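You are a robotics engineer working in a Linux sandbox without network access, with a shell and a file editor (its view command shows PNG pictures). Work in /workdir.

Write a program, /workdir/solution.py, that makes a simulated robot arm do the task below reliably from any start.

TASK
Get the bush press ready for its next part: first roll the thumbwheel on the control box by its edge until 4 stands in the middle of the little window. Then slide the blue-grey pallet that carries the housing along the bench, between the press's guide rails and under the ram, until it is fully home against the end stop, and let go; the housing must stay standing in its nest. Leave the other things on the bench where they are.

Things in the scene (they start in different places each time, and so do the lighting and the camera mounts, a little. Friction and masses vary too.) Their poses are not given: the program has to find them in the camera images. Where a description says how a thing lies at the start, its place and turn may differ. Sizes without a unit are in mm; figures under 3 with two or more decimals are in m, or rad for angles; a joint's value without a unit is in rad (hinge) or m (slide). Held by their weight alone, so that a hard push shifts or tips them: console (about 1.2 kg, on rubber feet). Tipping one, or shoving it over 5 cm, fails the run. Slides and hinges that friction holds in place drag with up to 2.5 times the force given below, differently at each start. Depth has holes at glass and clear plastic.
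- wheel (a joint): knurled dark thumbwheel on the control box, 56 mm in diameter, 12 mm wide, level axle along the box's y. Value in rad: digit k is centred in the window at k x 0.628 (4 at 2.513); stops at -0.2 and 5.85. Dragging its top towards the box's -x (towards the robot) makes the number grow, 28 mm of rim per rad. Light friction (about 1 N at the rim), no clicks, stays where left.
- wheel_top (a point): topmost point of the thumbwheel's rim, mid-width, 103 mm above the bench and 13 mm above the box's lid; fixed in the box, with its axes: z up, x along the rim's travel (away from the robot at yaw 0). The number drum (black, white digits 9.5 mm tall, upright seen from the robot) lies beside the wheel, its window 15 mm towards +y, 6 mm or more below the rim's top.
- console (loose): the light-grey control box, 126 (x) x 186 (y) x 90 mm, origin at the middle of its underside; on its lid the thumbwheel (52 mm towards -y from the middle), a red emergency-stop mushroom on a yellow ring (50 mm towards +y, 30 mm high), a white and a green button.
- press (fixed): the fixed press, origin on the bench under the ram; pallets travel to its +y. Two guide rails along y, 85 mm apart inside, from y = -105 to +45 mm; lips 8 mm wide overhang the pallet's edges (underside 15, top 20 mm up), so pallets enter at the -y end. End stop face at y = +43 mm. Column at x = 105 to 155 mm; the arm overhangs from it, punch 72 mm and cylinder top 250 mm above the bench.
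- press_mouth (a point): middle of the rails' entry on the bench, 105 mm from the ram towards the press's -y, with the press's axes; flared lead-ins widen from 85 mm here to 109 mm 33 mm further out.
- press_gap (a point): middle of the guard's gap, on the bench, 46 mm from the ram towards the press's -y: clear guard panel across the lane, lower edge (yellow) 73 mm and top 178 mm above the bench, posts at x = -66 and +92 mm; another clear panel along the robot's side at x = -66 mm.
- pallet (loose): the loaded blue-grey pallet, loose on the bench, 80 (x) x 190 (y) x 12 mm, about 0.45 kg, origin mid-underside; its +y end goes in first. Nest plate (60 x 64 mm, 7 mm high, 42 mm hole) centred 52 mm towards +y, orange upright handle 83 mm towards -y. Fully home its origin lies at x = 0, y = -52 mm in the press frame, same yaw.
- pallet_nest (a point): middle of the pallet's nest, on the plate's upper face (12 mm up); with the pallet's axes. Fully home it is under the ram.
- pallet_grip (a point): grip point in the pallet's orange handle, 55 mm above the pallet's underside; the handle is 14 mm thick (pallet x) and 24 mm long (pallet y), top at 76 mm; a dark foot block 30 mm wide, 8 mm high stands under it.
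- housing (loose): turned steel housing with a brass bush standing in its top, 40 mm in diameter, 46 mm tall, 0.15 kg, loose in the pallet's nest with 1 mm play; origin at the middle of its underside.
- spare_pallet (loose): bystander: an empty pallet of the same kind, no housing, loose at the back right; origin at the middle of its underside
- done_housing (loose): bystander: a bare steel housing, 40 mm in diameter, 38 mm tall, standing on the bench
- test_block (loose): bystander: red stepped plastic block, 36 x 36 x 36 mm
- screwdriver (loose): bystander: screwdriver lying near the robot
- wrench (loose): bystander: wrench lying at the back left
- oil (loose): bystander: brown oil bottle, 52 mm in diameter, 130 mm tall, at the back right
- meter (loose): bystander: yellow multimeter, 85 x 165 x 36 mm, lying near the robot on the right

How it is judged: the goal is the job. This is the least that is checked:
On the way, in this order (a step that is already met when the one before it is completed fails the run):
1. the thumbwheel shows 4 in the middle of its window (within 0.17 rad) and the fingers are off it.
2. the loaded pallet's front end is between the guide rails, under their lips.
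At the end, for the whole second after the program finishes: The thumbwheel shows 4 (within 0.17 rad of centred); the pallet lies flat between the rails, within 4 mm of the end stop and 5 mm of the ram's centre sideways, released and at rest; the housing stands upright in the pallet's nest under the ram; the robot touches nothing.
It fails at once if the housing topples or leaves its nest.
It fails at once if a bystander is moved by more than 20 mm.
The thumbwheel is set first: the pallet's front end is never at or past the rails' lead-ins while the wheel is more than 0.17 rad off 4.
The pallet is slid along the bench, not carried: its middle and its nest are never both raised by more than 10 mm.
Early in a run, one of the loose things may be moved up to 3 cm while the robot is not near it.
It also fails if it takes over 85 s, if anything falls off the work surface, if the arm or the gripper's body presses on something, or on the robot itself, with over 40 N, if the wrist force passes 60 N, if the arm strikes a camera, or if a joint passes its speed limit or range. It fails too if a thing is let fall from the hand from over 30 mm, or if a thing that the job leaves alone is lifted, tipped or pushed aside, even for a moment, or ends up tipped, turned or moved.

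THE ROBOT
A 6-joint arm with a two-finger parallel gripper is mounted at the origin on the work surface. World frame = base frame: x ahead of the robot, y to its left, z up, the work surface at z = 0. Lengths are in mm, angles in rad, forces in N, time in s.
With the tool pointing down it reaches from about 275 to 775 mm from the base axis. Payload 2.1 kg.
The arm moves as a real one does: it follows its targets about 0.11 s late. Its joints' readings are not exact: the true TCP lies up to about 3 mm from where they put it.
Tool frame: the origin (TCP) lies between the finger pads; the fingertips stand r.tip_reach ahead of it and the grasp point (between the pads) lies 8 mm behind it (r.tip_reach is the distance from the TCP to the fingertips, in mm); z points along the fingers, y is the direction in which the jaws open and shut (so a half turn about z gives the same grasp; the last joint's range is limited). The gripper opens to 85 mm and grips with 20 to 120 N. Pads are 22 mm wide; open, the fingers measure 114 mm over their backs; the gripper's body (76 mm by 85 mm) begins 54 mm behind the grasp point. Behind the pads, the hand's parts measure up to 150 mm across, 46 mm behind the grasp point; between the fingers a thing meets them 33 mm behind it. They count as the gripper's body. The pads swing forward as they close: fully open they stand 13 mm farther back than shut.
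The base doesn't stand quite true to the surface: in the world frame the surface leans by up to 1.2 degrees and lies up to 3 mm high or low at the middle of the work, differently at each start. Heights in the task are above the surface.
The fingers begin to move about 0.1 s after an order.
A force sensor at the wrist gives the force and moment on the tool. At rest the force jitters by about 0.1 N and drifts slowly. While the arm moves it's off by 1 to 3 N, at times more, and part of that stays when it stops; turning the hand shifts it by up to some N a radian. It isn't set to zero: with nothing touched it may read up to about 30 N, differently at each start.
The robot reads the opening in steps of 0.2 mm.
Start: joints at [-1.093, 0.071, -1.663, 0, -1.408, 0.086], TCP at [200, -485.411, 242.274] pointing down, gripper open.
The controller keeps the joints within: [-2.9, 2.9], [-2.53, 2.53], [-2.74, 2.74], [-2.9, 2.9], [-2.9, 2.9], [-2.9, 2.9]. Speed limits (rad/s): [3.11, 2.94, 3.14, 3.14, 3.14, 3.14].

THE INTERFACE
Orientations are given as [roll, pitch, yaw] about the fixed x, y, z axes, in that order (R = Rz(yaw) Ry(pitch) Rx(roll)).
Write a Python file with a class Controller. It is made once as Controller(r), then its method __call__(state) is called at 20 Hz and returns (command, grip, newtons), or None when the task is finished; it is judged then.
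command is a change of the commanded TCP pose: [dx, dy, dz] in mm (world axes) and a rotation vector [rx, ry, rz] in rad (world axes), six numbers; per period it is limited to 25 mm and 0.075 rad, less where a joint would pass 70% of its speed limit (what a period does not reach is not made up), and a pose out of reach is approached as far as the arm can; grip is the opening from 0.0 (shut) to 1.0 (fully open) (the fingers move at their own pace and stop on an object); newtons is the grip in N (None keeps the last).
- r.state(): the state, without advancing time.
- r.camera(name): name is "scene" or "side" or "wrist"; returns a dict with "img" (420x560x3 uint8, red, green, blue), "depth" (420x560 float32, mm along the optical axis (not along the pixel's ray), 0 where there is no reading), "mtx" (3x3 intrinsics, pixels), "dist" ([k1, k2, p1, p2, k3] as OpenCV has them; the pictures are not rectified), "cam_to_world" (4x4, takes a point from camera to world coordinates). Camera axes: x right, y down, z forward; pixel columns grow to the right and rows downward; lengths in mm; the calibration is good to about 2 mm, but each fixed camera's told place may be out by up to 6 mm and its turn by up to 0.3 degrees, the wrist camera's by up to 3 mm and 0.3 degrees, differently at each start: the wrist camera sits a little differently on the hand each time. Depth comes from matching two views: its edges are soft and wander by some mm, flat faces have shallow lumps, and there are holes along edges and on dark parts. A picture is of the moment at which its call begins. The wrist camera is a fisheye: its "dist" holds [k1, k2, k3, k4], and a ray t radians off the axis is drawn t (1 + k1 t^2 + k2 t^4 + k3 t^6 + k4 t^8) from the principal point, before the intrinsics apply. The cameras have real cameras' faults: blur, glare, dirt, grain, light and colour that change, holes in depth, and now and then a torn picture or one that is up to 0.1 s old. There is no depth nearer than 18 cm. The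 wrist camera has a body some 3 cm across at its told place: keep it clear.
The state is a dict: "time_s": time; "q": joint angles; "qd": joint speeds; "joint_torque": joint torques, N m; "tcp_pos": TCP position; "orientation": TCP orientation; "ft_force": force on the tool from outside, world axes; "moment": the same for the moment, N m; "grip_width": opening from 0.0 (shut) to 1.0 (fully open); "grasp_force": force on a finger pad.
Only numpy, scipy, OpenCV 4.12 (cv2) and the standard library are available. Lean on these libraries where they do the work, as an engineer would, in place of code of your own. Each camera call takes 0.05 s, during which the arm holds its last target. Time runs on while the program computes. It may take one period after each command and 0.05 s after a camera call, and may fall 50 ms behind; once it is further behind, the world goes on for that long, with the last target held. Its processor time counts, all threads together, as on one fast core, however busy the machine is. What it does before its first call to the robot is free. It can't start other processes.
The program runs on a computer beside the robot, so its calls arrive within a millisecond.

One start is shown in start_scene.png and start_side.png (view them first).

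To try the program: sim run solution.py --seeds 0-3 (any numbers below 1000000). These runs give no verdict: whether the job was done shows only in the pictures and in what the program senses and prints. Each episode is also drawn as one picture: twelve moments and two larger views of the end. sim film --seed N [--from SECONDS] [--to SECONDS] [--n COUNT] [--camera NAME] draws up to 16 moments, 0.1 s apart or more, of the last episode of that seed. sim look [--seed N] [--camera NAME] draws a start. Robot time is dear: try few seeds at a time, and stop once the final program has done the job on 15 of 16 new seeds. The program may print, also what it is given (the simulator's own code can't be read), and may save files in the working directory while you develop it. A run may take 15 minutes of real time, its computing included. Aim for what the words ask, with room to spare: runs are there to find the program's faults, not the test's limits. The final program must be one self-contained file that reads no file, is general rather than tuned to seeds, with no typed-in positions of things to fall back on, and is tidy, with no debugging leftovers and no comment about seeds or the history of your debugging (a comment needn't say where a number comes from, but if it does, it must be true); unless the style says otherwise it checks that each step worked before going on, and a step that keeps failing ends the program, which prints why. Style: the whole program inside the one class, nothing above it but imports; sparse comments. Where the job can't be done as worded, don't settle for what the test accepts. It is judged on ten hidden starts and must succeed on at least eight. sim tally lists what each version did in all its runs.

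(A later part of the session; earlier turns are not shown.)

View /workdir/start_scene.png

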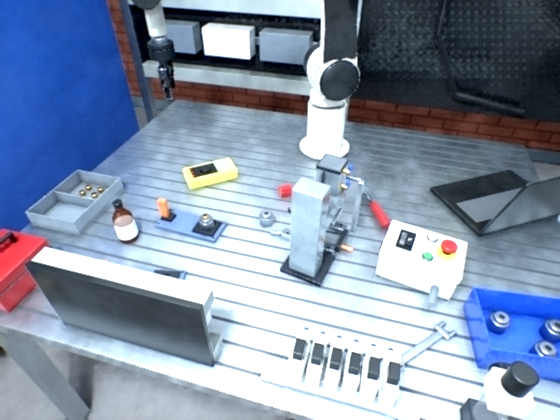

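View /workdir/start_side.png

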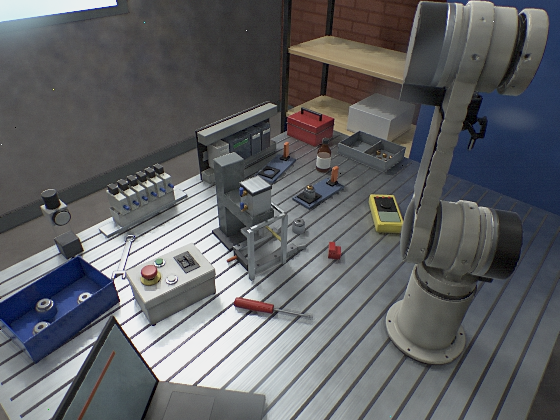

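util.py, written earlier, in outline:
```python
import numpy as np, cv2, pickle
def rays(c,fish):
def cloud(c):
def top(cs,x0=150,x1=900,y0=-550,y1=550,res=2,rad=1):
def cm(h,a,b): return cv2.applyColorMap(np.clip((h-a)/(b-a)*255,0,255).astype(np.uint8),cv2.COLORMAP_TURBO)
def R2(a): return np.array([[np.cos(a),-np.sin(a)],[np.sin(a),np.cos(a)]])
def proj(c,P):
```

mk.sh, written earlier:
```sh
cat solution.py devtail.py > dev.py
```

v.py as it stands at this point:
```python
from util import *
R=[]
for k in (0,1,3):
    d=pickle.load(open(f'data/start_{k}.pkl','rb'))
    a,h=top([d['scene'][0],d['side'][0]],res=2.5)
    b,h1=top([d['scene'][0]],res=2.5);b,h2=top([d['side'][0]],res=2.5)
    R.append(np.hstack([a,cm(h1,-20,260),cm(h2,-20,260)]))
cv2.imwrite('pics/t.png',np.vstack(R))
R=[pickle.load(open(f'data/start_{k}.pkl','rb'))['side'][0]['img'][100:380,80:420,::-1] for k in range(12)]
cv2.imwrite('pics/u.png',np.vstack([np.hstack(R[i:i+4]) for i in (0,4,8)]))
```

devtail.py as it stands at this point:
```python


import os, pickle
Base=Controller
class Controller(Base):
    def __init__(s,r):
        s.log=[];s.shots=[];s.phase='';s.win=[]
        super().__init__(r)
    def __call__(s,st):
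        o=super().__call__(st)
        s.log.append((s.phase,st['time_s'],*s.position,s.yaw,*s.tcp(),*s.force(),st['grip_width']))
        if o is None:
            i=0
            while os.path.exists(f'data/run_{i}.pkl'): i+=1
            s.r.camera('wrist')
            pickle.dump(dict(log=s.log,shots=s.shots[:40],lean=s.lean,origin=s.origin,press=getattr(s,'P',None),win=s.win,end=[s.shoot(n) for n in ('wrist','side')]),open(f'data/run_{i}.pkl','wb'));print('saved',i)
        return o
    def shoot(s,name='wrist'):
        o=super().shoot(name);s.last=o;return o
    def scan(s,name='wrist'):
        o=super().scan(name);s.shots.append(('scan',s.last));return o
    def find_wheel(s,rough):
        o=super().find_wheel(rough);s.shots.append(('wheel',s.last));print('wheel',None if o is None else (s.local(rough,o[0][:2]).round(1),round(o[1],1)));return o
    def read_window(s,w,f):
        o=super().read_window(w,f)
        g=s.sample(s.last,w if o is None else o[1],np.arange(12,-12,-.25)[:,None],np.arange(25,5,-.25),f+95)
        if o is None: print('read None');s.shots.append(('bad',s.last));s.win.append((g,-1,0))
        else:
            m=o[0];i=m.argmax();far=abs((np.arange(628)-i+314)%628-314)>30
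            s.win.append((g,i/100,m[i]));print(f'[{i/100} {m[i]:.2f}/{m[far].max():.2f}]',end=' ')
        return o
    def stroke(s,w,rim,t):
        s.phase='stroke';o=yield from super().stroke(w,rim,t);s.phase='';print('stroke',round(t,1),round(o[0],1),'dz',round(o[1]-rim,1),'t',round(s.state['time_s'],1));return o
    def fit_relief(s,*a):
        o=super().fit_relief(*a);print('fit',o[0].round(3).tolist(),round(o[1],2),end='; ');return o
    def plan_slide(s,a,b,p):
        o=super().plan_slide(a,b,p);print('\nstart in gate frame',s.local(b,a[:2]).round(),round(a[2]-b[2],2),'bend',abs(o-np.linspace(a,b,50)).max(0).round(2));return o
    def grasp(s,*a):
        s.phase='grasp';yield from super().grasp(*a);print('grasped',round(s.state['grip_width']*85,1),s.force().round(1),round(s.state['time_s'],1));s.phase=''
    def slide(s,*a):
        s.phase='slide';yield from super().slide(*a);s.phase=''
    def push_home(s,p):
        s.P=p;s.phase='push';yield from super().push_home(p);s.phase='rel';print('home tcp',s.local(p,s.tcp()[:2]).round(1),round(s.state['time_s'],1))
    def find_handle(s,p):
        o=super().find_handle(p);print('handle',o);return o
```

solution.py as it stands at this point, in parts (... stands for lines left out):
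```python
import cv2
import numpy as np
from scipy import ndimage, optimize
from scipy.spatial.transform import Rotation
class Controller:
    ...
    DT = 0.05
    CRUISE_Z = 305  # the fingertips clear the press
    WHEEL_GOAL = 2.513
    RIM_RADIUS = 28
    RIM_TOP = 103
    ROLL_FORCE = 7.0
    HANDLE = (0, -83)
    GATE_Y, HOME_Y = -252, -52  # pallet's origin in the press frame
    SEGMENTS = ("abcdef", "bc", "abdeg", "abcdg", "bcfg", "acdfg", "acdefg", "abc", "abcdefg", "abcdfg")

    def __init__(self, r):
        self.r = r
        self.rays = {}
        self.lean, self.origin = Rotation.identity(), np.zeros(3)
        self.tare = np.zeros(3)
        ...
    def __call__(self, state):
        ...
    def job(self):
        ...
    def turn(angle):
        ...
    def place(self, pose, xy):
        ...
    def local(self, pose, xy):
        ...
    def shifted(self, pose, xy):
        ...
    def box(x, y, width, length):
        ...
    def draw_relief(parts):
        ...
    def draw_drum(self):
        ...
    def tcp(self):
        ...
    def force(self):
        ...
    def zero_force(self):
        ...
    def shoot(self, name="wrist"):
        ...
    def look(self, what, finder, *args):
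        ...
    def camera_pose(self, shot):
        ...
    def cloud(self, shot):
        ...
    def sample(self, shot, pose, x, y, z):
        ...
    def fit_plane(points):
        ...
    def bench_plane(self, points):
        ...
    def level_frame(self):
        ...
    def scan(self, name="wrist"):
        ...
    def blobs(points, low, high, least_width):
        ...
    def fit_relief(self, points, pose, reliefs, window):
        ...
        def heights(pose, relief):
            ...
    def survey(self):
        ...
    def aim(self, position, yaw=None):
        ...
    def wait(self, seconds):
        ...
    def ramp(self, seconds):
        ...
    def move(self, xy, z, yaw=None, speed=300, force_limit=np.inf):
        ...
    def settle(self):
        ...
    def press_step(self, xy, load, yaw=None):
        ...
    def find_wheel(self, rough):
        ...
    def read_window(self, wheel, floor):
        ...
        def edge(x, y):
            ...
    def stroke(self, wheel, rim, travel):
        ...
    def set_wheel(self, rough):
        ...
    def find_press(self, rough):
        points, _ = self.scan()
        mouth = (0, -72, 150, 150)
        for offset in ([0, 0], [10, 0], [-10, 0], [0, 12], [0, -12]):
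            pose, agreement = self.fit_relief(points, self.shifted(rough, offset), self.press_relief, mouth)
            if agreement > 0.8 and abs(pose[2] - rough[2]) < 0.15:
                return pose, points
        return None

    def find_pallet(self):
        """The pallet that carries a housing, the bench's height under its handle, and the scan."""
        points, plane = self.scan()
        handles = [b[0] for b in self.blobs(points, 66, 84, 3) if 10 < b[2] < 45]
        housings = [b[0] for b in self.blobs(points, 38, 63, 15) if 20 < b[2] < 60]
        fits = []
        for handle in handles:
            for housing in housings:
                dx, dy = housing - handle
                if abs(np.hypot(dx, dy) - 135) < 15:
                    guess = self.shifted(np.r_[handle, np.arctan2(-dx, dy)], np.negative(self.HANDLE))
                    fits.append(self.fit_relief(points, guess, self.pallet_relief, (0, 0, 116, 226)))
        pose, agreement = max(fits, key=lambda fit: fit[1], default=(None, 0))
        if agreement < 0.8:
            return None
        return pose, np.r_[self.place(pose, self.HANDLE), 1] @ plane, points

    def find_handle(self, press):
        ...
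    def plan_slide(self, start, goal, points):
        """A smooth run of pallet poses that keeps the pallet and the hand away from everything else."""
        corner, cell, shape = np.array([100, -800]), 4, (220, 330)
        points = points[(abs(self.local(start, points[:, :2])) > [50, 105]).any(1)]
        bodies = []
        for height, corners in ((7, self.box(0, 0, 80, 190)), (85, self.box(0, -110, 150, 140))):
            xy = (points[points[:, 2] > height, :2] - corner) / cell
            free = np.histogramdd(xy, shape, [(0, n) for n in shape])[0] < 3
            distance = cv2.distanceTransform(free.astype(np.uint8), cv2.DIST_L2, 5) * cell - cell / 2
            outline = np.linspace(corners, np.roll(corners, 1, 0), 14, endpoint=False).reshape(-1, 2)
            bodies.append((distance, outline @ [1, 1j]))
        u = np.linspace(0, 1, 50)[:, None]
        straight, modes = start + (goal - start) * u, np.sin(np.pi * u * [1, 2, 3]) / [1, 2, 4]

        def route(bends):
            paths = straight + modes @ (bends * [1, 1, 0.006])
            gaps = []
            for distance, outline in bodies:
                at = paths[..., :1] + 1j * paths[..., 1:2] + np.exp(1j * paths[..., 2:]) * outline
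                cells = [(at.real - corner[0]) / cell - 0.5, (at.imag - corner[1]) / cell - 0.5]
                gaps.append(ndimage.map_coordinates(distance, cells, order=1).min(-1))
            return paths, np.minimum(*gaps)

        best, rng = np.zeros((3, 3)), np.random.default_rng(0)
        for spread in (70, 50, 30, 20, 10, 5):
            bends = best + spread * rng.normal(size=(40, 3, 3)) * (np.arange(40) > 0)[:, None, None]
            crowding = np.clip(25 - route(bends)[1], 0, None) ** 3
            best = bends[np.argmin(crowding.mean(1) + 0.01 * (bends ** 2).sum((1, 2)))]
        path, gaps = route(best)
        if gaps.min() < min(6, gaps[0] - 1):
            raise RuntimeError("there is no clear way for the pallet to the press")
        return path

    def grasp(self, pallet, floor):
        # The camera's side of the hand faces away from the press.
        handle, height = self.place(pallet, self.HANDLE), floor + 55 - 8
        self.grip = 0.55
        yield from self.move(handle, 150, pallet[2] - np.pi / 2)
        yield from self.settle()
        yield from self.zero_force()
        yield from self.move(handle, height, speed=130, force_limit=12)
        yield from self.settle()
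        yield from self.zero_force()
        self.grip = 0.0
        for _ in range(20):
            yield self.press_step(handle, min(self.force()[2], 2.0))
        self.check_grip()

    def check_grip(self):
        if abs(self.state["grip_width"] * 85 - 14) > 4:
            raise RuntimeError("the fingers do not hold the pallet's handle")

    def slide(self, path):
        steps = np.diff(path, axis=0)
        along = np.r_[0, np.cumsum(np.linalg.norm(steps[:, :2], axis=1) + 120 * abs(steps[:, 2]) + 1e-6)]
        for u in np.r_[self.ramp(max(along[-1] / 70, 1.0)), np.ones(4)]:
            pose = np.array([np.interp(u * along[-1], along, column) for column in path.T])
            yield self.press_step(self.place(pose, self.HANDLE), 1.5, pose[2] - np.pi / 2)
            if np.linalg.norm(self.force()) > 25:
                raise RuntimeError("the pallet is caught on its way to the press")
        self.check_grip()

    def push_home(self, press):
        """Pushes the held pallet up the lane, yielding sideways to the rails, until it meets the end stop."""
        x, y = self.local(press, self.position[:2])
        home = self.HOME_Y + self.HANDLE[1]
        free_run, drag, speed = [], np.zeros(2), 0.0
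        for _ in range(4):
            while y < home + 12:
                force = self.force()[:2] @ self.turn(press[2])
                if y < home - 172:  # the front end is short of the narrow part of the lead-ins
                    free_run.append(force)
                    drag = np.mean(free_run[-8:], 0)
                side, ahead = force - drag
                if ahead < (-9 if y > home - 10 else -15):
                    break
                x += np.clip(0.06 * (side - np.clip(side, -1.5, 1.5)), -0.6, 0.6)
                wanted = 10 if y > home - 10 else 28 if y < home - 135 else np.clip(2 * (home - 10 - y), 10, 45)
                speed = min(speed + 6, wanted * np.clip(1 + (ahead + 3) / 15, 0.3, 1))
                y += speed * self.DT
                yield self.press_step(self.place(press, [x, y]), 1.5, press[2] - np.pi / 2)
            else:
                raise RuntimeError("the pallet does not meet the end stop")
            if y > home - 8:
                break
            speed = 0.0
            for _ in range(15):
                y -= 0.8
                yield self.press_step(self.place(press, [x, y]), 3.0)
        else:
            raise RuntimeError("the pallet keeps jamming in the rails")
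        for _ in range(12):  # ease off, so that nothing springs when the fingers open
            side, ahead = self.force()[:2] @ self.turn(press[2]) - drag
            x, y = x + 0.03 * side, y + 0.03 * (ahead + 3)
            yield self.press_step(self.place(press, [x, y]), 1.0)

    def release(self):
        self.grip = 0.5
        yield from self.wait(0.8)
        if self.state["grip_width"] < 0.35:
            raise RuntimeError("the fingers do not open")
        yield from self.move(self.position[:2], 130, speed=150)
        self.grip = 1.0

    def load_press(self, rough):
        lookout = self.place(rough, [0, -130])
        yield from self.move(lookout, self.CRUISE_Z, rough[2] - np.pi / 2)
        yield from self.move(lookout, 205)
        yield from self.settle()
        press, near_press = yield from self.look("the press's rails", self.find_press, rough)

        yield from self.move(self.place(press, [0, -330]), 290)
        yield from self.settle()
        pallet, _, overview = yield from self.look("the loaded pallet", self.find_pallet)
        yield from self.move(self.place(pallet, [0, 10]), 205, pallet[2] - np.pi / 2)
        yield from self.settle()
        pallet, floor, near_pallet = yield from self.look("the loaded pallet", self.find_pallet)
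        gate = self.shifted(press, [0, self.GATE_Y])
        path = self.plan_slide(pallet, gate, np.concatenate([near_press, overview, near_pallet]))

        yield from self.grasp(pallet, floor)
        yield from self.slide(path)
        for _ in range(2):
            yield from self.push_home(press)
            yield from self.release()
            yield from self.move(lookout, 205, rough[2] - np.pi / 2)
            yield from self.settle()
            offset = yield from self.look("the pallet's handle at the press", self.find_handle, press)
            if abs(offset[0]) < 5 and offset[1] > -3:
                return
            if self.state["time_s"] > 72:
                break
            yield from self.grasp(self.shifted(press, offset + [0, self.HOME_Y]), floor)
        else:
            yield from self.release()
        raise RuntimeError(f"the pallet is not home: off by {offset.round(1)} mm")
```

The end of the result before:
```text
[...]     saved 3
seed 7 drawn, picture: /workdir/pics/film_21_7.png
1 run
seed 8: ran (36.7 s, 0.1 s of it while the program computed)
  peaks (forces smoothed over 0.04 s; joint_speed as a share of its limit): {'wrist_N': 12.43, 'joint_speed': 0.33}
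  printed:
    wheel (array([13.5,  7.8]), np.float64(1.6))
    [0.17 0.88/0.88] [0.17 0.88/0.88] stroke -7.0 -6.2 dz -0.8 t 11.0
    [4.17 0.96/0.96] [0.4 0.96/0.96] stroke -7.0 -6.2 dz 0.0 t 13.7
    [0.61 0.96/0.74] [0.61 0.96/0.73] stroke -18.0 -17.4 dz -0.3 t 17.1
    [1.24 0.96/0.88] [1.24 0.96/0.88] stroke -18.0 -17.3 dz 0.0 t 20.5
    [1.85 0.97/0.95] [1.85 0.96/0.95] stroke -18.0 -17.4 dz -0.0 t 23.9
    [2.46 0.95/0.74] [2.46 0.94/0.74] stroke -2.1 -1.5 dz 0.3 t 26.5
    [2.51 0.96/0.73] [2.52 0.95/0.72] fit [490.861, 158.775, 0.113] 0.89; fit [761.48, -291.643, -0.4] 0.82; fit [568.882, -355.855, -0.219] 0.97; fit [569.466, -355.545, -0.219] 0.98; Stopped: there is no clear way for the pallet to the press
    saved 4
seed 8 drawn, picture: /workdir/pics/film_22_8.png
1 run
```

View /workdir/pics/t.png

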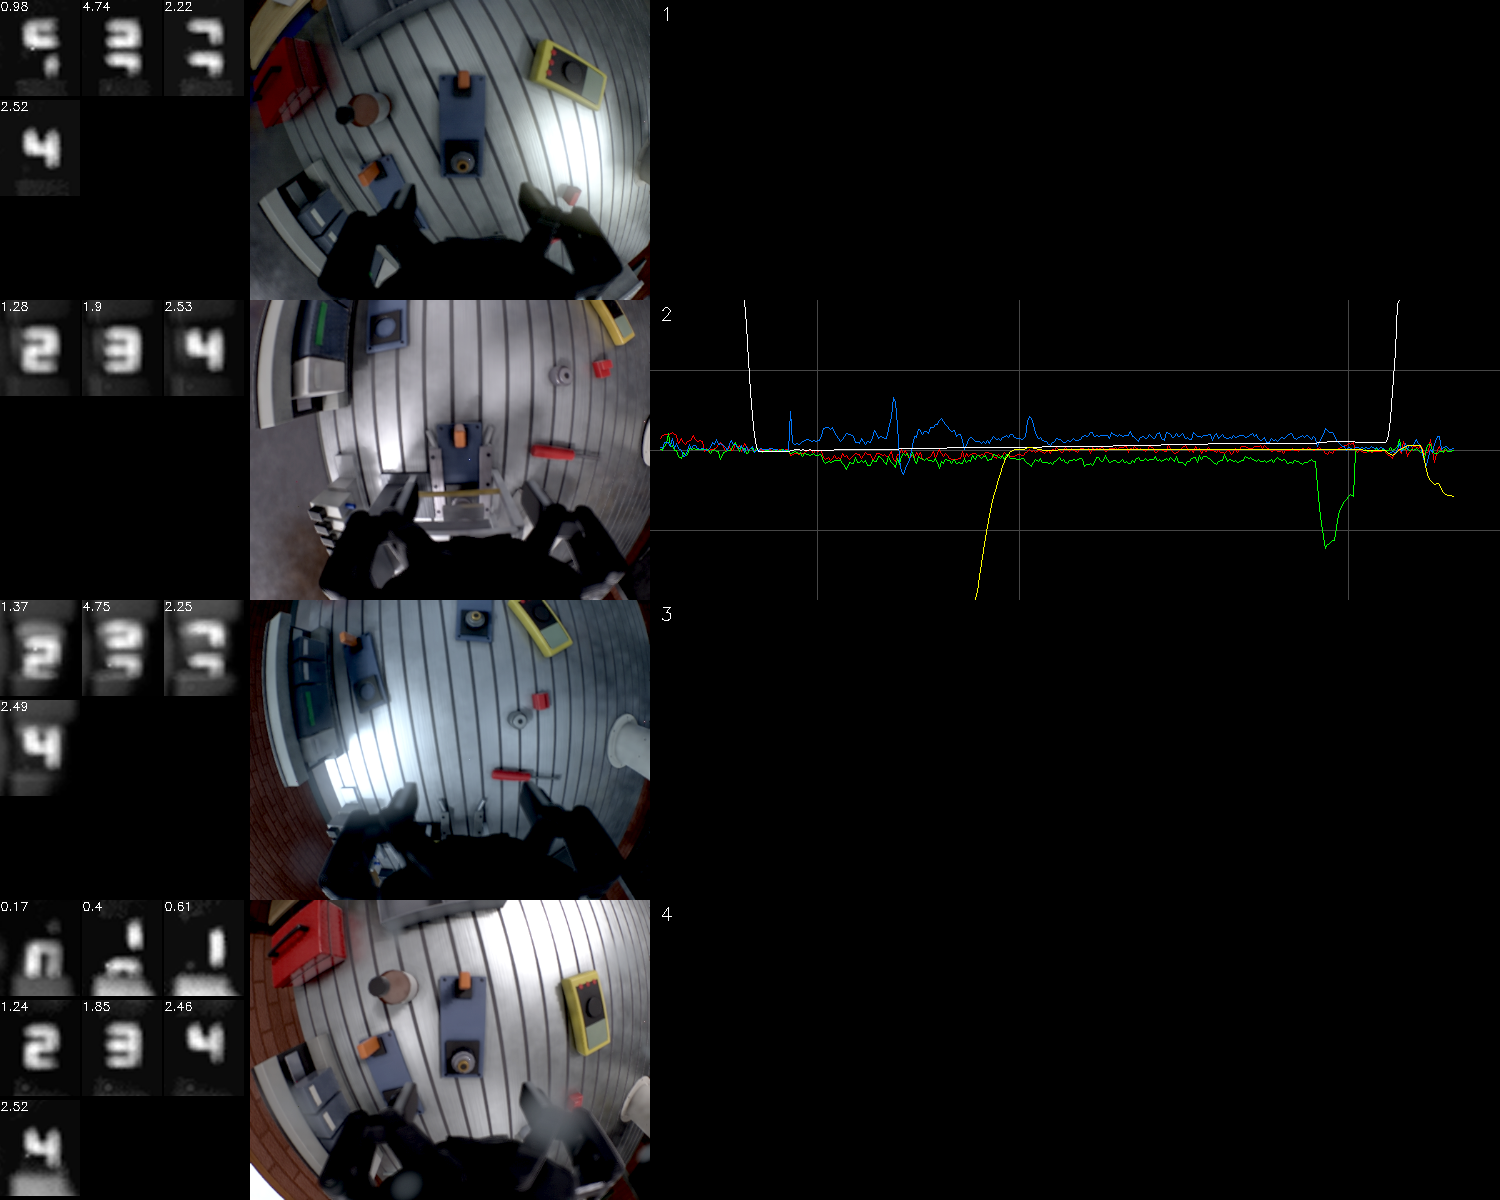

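```bash
cd /workdir; cat > off3.py <<'E'
from solution import *
import pickle,time,sys
from util import cm
class R:
    tip_reach=11
    def camera(s,n): return s.d
r=R();RR=[]
for k in (0,1,4):
    D=pickle.load(open(f'data/run_{k}.pkl','rb'));c=Controller(r);c.lean=D['lean'];c.origin=D['origin']
    S=[s for n,s in D['shots'] if n=='scan' and s['name']=='wrist'][:3];row=[]
    for s in S:
        r.d=s;P,_=c.scan();h=np.full((400,500),-20.);i=((np.array([900,250])-P[:,:2])/1.8).astype(int);m=((i>=0)&(i<[400,500])).all(1)
        np.maximum.at(h,(i[m,0],i[m,1]),P[m,2]);im=cm(h,-20,130);im[(h>-20)&(h<7)]=90;row.append(im)
    RR.append(np.hstack(row))
cv2.imwrite('pics/t.png',np.vstack(RR))
E
python3 off3.py
```

View /workdir/pics/t.png

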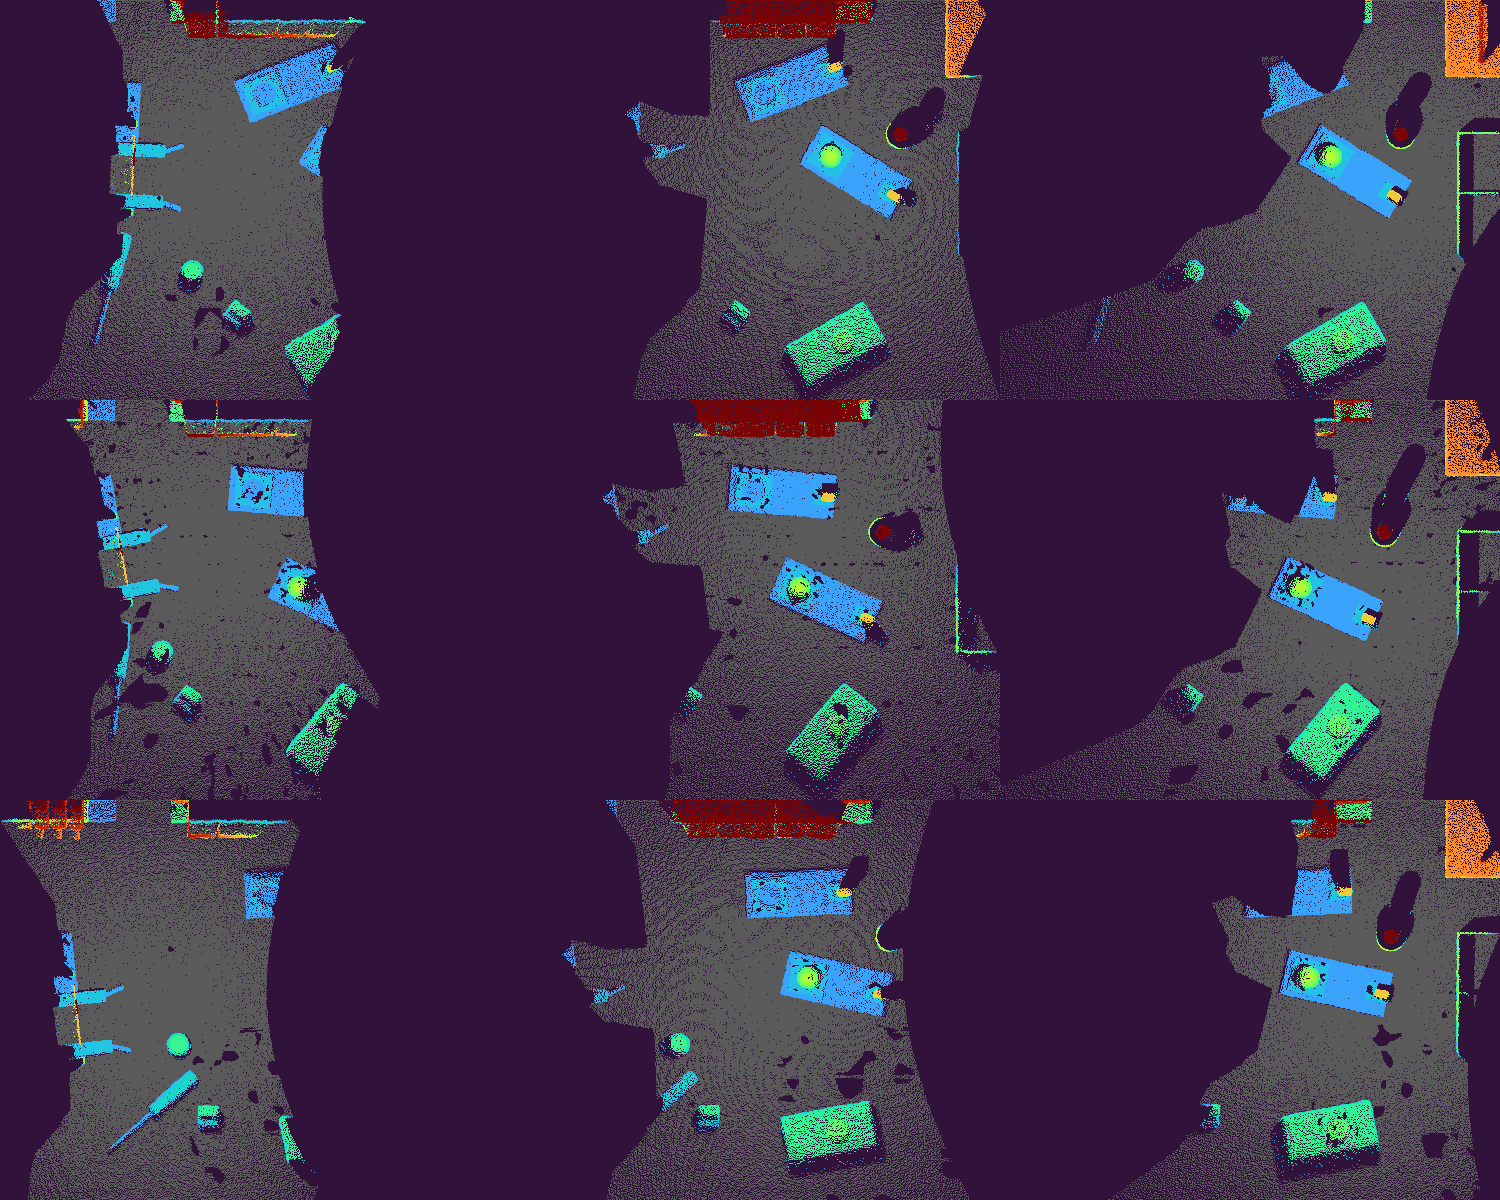

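```bash
cd /workdir; cat > off4.py <<'E'
import pickle,time,sys
src=open('solution.py').read().replace("        if gaps.min() <","        print('gaps',gaps[::3].round(),'\\nstraight',route(0*best)[1][::3].round(),'bends',best.round().tolist())\n        if gaps.min() <")
exec(src)
class R:
    tip_reach=11
    def camera(s,n): return s.d
r=R()
for k in map(int,sys.argv[1:]):
    D=pickle.load(open(f'data/run_{k}.pkl','rb'));c=Controller(r);c.lean=D['lean'];c.origin=D['origin']
    it=iter([s for n,s in D['shots'] if n=='scan']);r.camera=lambda n:next(it)
    w,p=c.survey();p,a=c.find_press(p);b=c.find_pallet()[2];pal,_,d=c.find_pallet()
    P=np.concatenate([a,b,d]);g=c.shifted(p,[0,-252])
    try:c.plan_slide(pal,g,P)
    except RuntimeError as e:print(e)
    Q=c.local(pal,P[:,:2]);m=(P[:,2]>85)&(abs(Q)<250).all(1);print('tall near',np.percentile(Q[m],(0,50,100),axis=0).round().tolist() if m.any() else None)
E
python3 off4.py 0 1 2 4
```

```text
gaps [12. 23. 34. 43. 49. 51. 47. 46. 46. 49. 44. 42. 45. 52. 42. 32. 23.] 
straight [12. 18. 23. 27. 30. 33. 33. 31. 31. 34. 35. 35. 38. 46. 47. 35. 23.] bends [[-17.0, 12.0, 5.0], [-12.0, -3.0, -10.0], [-8.0, -8.0, 14.0]]
tall near [[88.0, -80.0], [184.0, 192.0], [250.0, 250.0]]
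gaps [61. 62. 61. 59. 55. 52. 51. 55. 63. 75. 81. 79. 69. 54. 37. 24. 14.] 
straight [61. 59. 54. 50. 43. 36. 28. 18.  7. -1.  8. 21. 33. 25. 15.  9.  1.] bends [[-49.0, -6.0, -32.0], [89.0, 30.0, 24.0], [-42.0, 25.0, -23.0]]
there is no clear way for the pallet to the press
tall near [[140.0, -63.0], [229.0, 212.0], [250.0, 250.0]]
gaps [102. 107. 102.  95.  87.  79.  71.  70.  74.  83.  88.  91.  79.  64.
  50.  38.  26.] 
straight [102. 107. 102.  95.  87.  79.  71.  70.  74.  83.  88.  91.  79.  64.
  50.  38.  26.] bends [[0.0, 0.0, 0.0], [0.0, 0.0, 0.0], [0.0, 0.0, 0.0]]
tall near [[191.0, -99.0], [200.0, -86.0], [221.0, -75.0]]
gaps [15. 25. 37. 51. 61. 61. 59. 57. 52. 44. 34. 26. 25. 31. 47. 39.  6.] 
straight [15. 19. 23. 27. 29. 31. 33. 37. 46. 40. 26. 14.  8.  5.  2. -1. -2.] bends [[46.0, 6.0, -53.0], [-92.0, 47.0, -14.0], [53.0, -40.0, 49.0]]
there is no clear way for the pallet to the press
tall near [[92.0, -238.0], [237.0, 161.0], [250.0, 250.0]]
```

```bash
cd /workdir; cat >> off4.py <<'E'
    for nm,X in zip('abd',(a,b,d)):
        Q=c.local(p,X[:,:2]);m=(X[:,2]>7)&(abs(Q[:,0])<60)&(Q[:,1]<-145)&(Q[:,1]>-350)&(abs(c.local(pal,X[:,:2]))>[50,105]).any(1)
        if m.any():print(nm,m.sum(),np.percentile(np.c_[Q[m],X[m,2]],(0,5,50,95,100),axis=0).round(1).tolist())
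E
python3 off4.py 1 4 | grep '^[abd] '
cat > off5.py <<'E'
from solution import *
import pickle
from util import cm
class R:
    tip_reach=11
    def camera(s,n): return s.d[n]
r=R();I=[]
for k in range(12):
    d=pickle.load(open(f'data/start_{k}.pkl','rb'));r.d={n:d[n][0] for n in('scene','side','wrist')}
    c=Controller(r);c.level_frame();w,p=c.survey()
    P=np.concatenate([c.scan(n)[0] for n in('scene','side')]);Q=c.local(p,P[:,:2])
    h=np.full((270,165),-20.);i=np.c_[(30-Q[:,1])/3,(Q[:,0]+250)/3].astype(int);m=((i>=0)&(i<h.shape)).all(1)
    np.maximum.at(h,(i[m,0],i[m,1]),P[m,2]);im=cv2.resize(cm(h,0,80),None,fx=1.5,fy=1.5,interpolation=0)
    cv2.rectangle(im,(105,67),(145,188),(255,255,255));cv2.putText(im,str(k),(0,20),0,.6,(255,255,255));I.append(im)
cv2.imwrite('pics/t.png',np.vstack([np.hstack(I[:6]),np.hstack(I[6:])]))
E
python3 off5.py
```

View /workdir/pics/t.png

```text
a 515 [[38.2, -349.9, 7.0], [43.0, -348.2, 9.0], [53.3, -324.6, 11.7], [59.5, -287.0, 17.0], [59.9, -273.7, 20.5]]
b 336 [[39.0, -350.0, 7.6], [42.4, -347.6, 9.1], [53.3, -327.7, 11.7], [59.4, -287.4, 16.1], [60.0, -274.1, 19.9]]
d 84 [[48.6, -316.2, 7.4], [49.5, -312.1, 7.8], [56.0, -300.1, 11.3], [59.5, -279.4, 13.0], [60.0, -276.1, 13.8]]
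a 613 [[-60.0, -245.6, 8.1], [-59.0, -240.2, 19.4], [-49.2, -223.3, 36.4], [-38.0, -208.0, 38.9], [-36.6, -204.4, 40.0]]
b 349 [[-60.0, -246.0, 7.1], [-58.5, -244.8, 10.0], [-48.8, -232.5, 31.7], [-38.1, -213.0, 39.4], [-36.7, -194.8, 42.0]]
```

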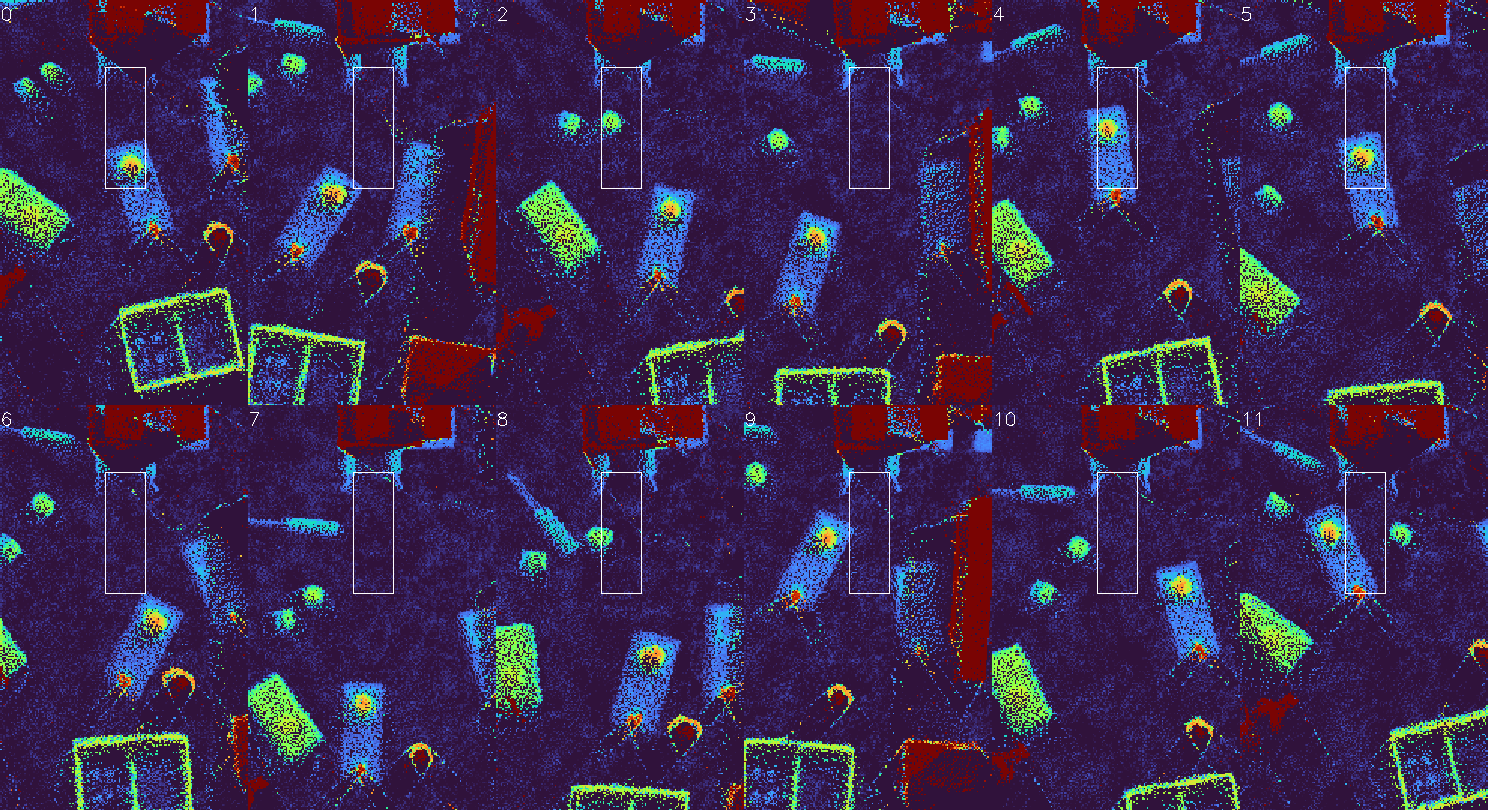

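```bash
cd /workdir; python3 - <<'E'
s=open('solution.py').read()
s=s.replace('''    GATE_Y, HOME_Y = -252, -52  # pallet's origin in the press frame
''','''    GATE_Y, MOUTH_Y, STOP_Y = -157, -105, 43  # places of the pallet's front end in the press frame
''')
a=s.index('    def find_pallet(self)');b=s.index('    def grasp(self')
s=s[:a]+'''    def find_pallet(self, scans):
        """The pallet that carries a housing, and the bench's height under its handle. Adds its scan to scans."""
        points, plane = self.scan()
        scans.append(points)
        handles = [b[0] for b in self.blobs(points, 66, 84, 3) if 10 < b[2] < 45]
        housings = [b[0] for b in self.blobs(points, 38, 63, 9) if 15 < b[2] < 60]
        for handle in handles:
            for housing in housings:
                dx, dy = housing - handle
                if abs(np.hypot(dx, dy) - 135) > 18:
                    continue
                guess = self.shifted(np.r_[handle, np.arctan2(-dx, dy)], np.negative(self.HANDLE))
                pose, agreement = self.fit_relief(points, guess, self.pallet_relief, (0, 0, 116, 226))
                if agreement > 0.85 and abs(self.local(pose, [handle, housing]) - [self.HANDLE, [0, 52]]).max() < 14:
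                    return pose, np.r_[self.place(pose, self.HANDLE), 1] @ plane
        return None

    def search_pallet(self, press, scans):
        """Sweeps round the robot's base from the press's entry until the loaded pallet is in view."""
        spot = self.place(press, [0, -350])
        spot *= min(1, 620 / np.linalg.norm(spot))
        for angle in (0, -0.25, -0.5, 0.12):
            yield from self.move(self.turn(angle) @ spot, 290)
            yield from self.settle()
            for _ in range(2):
                found = self.find_pallet(scans)
                yield np.zeros(6)
                if found is not None:
                    return found[0]
        raise RuntimeError("cannot find the loaded pallet")

    def find_handle(self, home):
        """Offset of the top of the pallet's handle from where it stands when the pallet is home."""
        points, _ = self.scan()
        xy = self.local(home, points[abs(points[:, 2] - 76) < 4, :2]) - self.HANDLE
        xy = xy[(abs(xy) < [30, 45]).all(1)]
        return np.percentile(xy, (3, 97), axis=0).mean(0) if len(xy) > 30 else None

    def lane(self, press, front, play):
        """The pallet's pose with its front end at y = front, slanted so as to use play mm of the rails' 5 mm."""
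        depth = front - self.MOUTH_Y
        slant = play / max(depth, 17) * np.clip((self.STOP_Y - 5 - front) / 25, 0, 1)
        x = -max(depth + 40 * abs(np.sin(slant)), 0) * np.tan(slant) / 2
        return self.shifted(np.r_[self.place(press, [x, front]), press[2] + slant], [0, -95])

    def clearance_to(self, points):
        """Makes a function that gives, for pallet poses, how far pallet, hand and camera stay from the points."""
        corner, cell, shape = np.array([100, -800]), 2, (440, 660)
        bodies = []
        for height, corners in ((7, self.box(0, 0, 80, 190)), (85, self.box(0, -83, 146, 76)),
                                (150, self.box(0, -150, 70, 70))):
            xy = (points[points[:, 2] > height, :2] - corner) / cell
            count = np.histogramdd(xy, shape, [(0, n) for n in shape])[0]
            taken = (count > 0) & (cv2.boxFilter(count, -1, (3, 3), normalize=False) > 5)
            distance = (cv2.distanceTransform((~taken).astype(np.uint8), cv2.DIST_L2, 5) - 0.25) * cell
            outline = np.linspace(corners, np.roll(corners, 1, 0), 16, endpoint=False).reshape(-1, 2)
            bodies.append((distance, outline @ [1, 1j]))

        def clearance(poses):
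            gaps = []
            for distance, outline in bodies:
                at = poses[..., :1] + 1j * poses[..., 1:2] + np.exp(1j * poses[..., 2:]) * outline
                cells = [(at.real - corner[0]) / cell - 0.5, (at.imag - corner[1]) / cell - 0.5]
                gaps.append(ndimage.map_coordinates(distance, cells, order=1, mode="nearest").min(-1))
            return np.min(gaps, 0)

        return clearance

    def plan_entry(self, press, points):
        """The slant at which to enter the rails: none, unless something stands close to the lane."""
        x, y = self.local(press, points[:, :2]).T
        clearance = self.clearance_to(points[(y < -143) | ((y < -70) & (abs(x) < 28))])
        plays, fronts = np.linspace(-5, 5, 21), np.arange(self.GATE_Y, self.STOP_Y, 4)
        gaps = clearance(np.array([[self.lane(press, front, play) for front in fronts] for play in plays])).min(1)
        best = np.argmax(np.minimum(gaps, 16) - 0.8 * abs(plays))
        if gaps[best] < 1.5:
            raise RuntimeError("something stands in the lane before the rails; the pallet cannot pass without moving it")
        return plays[best]

    @staticmethod
    def step_lengths(paths):
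        steps = np.diff(paths, axis=-2)
        return np.linalg.norm(steps[..., :2], axis=-1) + 120 * abs(steps[..., 2]) + 1e-6

    def plan_slide(self, start, goal, points):
        """A short, smooth run of pallet poses that keeps away from everything else."""
        clearance = self.clearance_to(points)
        u = np.linspace(0, 1, 45)[:, None]
        straight, modes = start + (goal - start) * u, np.sin(np.pi * u * [1, 2, 3]) / [1, 2, 4]
        best, rng = np.zeros((3, 3)), np.random.default_rng(0)
        for spread in (70, 50, 35, 25, 15, 10, 6, 3):
            bends = best + spread * rng.normal(size=(30, 3, 3)) * (np.arange(30) > 0)[:, None, None]
            paths = straight + modes @ (bends * [1, 1, 0.006])
            gaps = clearance(paths)
            crowding = np.clip(25 - gaps[:, 1:], 0, None) ** 3 / 200 + 1000 * (gaps[:, 1:] < 2)
            pick = np.argmin((self.step_lengths(paths) * (1 + crowding)).sum(1) + 0.002 * (bends ** 2).sum((1, 2)))
            best, path, gaps = bends[pick], paths[pick], gaps[pick]
        if gaps.min() < min(4, gaps[0] - 1, gaps[-1] - 1):
            raise RuntimeError("there is no clear way for the pallet to the press")
        return path

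'''+s[b:]
s=s.replace('''        steps = np.diff(path, axis=0)
        along = np.r_[0, np.cumsum(np.linalg.norm(steps[:, :2], axis=1) + 120 * abs(steps[:, 2]) + 1e-6)]
''','''        along = np.r_[0, np.cumsum(self.step_lengths(path))]
''')
s=s.replace('''            yield self.press_step(self.place(pose, self.HANDLE), 1.5, pose[2] - np.pi / 2)
''','''            yield self.steer(pose)
''')
s=s.replace('''    def slide(self, path):''','''    def steer(self, pose):
        """One period towards a pose of the held pallet, keeping it lightly on the bench."""
        return self.press_step(self.place(pose, self.HANDLE), 1.5, pose[2] - np.pi / 2)

    def slide(self, path):''')
s=s.replace("self.grip = 0.55","self.grip = 0.47")
a=s.index('    def push_home(self');b=s.index('    def release(self')
s=s[:a]+'''    def push_home(self, press, front, play):
        """Pushes the held pallet up the lane, yielding sideways to the rails, until it meets the end stop."""
        free_run, drag, speed, give = [], np.zeros(2), 0.0, 0.0

        def pose(y):
            return self.lane(self.shifted(press, [give, 0]), y, play)

        for _ in range(4):
            while True:
                to_go = self.STOP_Y - front
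                if to_go < -12:
                    raise RuntimeError("the pallet does not meet the end stop")
                force = self.force()[:2] @ self.turn(press[2])
                if front < self.MOUTH_Y - 24:  # still short of the narrow part of the lead-ins
                    free_run.append(force)
                    drag = np.mean(free_run[-8:], 0)
                side, ahead = force - drag
                if ahead < (-9 if to_go < 10 else -15):
                    break
                give += np.clip(0.06 * (side - np.clip(side, -1.5, 1.5)), -0.6, 0.6)
                wanted = 28 if front < self.MOUTH_Y + 15 else np.clip(2 * (to_go - 10), 10, 45)
                speed = min(speed + 6, wanted * np.clip(1 + (ahead + 3) / 15, 0.3, 1))
                front += speed * self.DT / self.step_lengths(np.array([pose(front), pose(front + 1)]))[0]
                yield self.steer(pose(front))
            if to_go < 8:
                break
            speed = 0.0
            for _ in range(15):
                front -= 0.8
                yield self.steer(pose(front))
        else:
            raise RuntimeError("the pallet keeps jamming in the rails")
        for _ in range(12):  # ease off, so that nothing springs when the fingers open
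            side, ahead = self.force()[:2] @ self.turn(press[2]) - drag
            give, front = give + 0.03 * side, front + 0.03 * (ahead + 3)
            yield self.steer(pose(front))

'''+s[b:]
a=s.index('    def load_press(self')
s=s[:a]+'''    def load_press(self, rough):
        lookout, lookout_yaw = self.place(rough, [0, -130]), rough[2] - np.pi / 2
        yield from self.move(lookout, self.CRUISE_Z, lookout_yaw)
        yield from self.move(lookout, 205)
        yield from self.settle()
        press, points = yield from self.look("the press's rails", self.find_press, rough)

        scans = [points]
        pallet = yield from self.search_pallet(press, scans)
        yield from self.move(self.place(pallet, [0, 10]), 205, pallet[2] - np.pi / 2)
        yield from self.settle()
        pallet, floor = yield from self.look("the loaded pallet", self.find_pallet, scans)
        points = np.concatenate([scan[scan[:, 2] > 7] for scan in scans])
        points = points[(abs(self.local(pallet, points[:, :2])) > [47, 103]).any(1)]
        play = self.plan_entry(press, points)
        path = self.plan_slide(pallet, self.lane(press, self.GATE_Y, play), points)

        yield from self.grasp(pallet, floor)
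        yield from self.slide(path)
        yield from self.push_home(press, self.GATE_Y, play)
        home = self.lane(press, self.STOP_Y, 0)
        for may_retry in (True, False):
            yield from self.release()
            yield from self.move(lookout, 205, lookout_yaw)
            yield from self.settle()
            offset = yield from self.look("the pallet's handle at the press", self.find_handle, home)
            if abs(offset[0]) < 5 and offset[1] > -3.5:
                return
            if not may_retry or self.state["time_s"] > 72:
                raise RuntimeError(f"the pallet is not home: off by {offset.round(1)} mm")
            yield from self.grasp(self.shifted(home, offset), floor)
            yield from self.push_home(self.shifted(press, [offset[0], 0]), self.STOP_Y + offset[1], 0)
'''
s=s.replace("abs(pose[2] - rough[2]) < 0.15","abs(pose[2] - rough[2]) < 0.2")
open('solution.py','w').write(s)
d=open('devtail.py').read()
d=d.replace("def push_home(s,p):","def push_home(s,p,*a):").replace("super().push_home(p)","super().push_home(p,*a)")
d=d.replace("    def grasp(s","""    def clearance_to(s,p):
        s.cl=super().clearance_to(p);return s.cl
    def plan_entry(s,press,p):
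        try:o=None;o=super().plan_entry(press,p);return o
        finally:print('\\nplay',o,'gaps',[round(float(s.cl(np.array([s.lane(press,f,q) for f in np.arange(-157,43,4)])).min()),1) for q in (0,o or 0)],end='')
    def grasp(s""")
d=d.replace(".max(0).round(2));",".max(0).round(2),'gap',s.cl(o).min().round(1));")
open('devtail.py','w').write(d)
E
sh mk.sh
cat > off4.py <<'E'
import pickle,time,sys
from dev import *
class R:
    tip_reach=11
r=R();I=[]
for k in map(int,sys.argv[1:]):
    D=pickle.load(open(f'data/run_{k}.pkl','rb'));c=Controller(r);c.lean=D['lean'];c.origin=D['origin']
    S=[s for n,s in D['shots'] if n=='scan'];it=iter(S);r.camera=lambda n:next(it)
    w,p=c.survey();p,a=c.find_press(p);sc=[a]
    while c.find_pallet(sc) is None:pass
    pal,_=c.find_pallet(sc)
    P=np.concatenate([s[s[:,2]>7] for s in sc]);P=P[(abs(c.local(pal,P[:,:2]))>[47,103]).any(1)]
    t=time.time();im=np.zeros((750,440,3),np.uint8)
    px=lambda xy:(c.local(p,xy)*[1,-1]+[220,50]).astype(np.int32)
    for q,z in zip(px(P[:,:2]),P[:,2]):
        if 0<=q[0]<440 and 0<=q[1]<750: im[q[1],q[0]]=(0,0,255) if z>85 else (255,255,255)
    t=time.time()
    try:
        pl=c.plan_entry(p,P);pa=c.plan_slide(pal,c.lane(p,-157,pl),P);print('time',time.time()-t)
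        for q in pa[::4]:cv2.polylines(im,[px(c.place(q,c.box(0,0,80,190)))],True,(0,160,0))
        for f in range(-157,44,20):cv2.polylines(im,[px(c.place(c.lane(p,f,pl),c.box(0,0,80,190)))],True,(255,120,0))
    except RuntimeError as e:print(e)
    I.append(im)
cv2.imwrite('pics/u.png',np.hstack(I))
E
OMP_NUM_THREADS=1 python3 off4.py 0 1 2 4
```

View /workdir/pics/u.png

```text
fit [586.851, 60.009, -0.048] 0.89; fit [833.267, -332.22, -1.647] 0.46; fit [590.763, -389.433, -0.551] 0.97; fit [591.123, -388.846, -0.551] 0.97; 
play 0.0 gaps [64.2, 64.2]
Traceback (most recent call last):
  File "/workdir/off4.py", line 19, in <module>
    pl=c.plan_entry(p,P);pa=c.plan_slide(pal,c.lane(p,-157,pl),P);print('time',time.time()-t)
                            ~~~~~~~~~~~~^^^^^^^^^^^^^^^^^^^^^^^^^
  File "/workdir/dev.py", line 633, in plan_slide
    o=super().plan_slide(a,b,p);print('\nstart in gate frame',s.local(b,a[:2]).round(),round(a[2]-b[2],2),'bend',abs(o-np.linspace(a,b,50)).max(0).round(2),'gap',s.cl(o).min().round(1));return o
                                                                                                                     ~^~~~~~~~~~~~~~~~~~~~
ValueError: operands could not be broadcast together with shapes (45,3) (50,3)
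```

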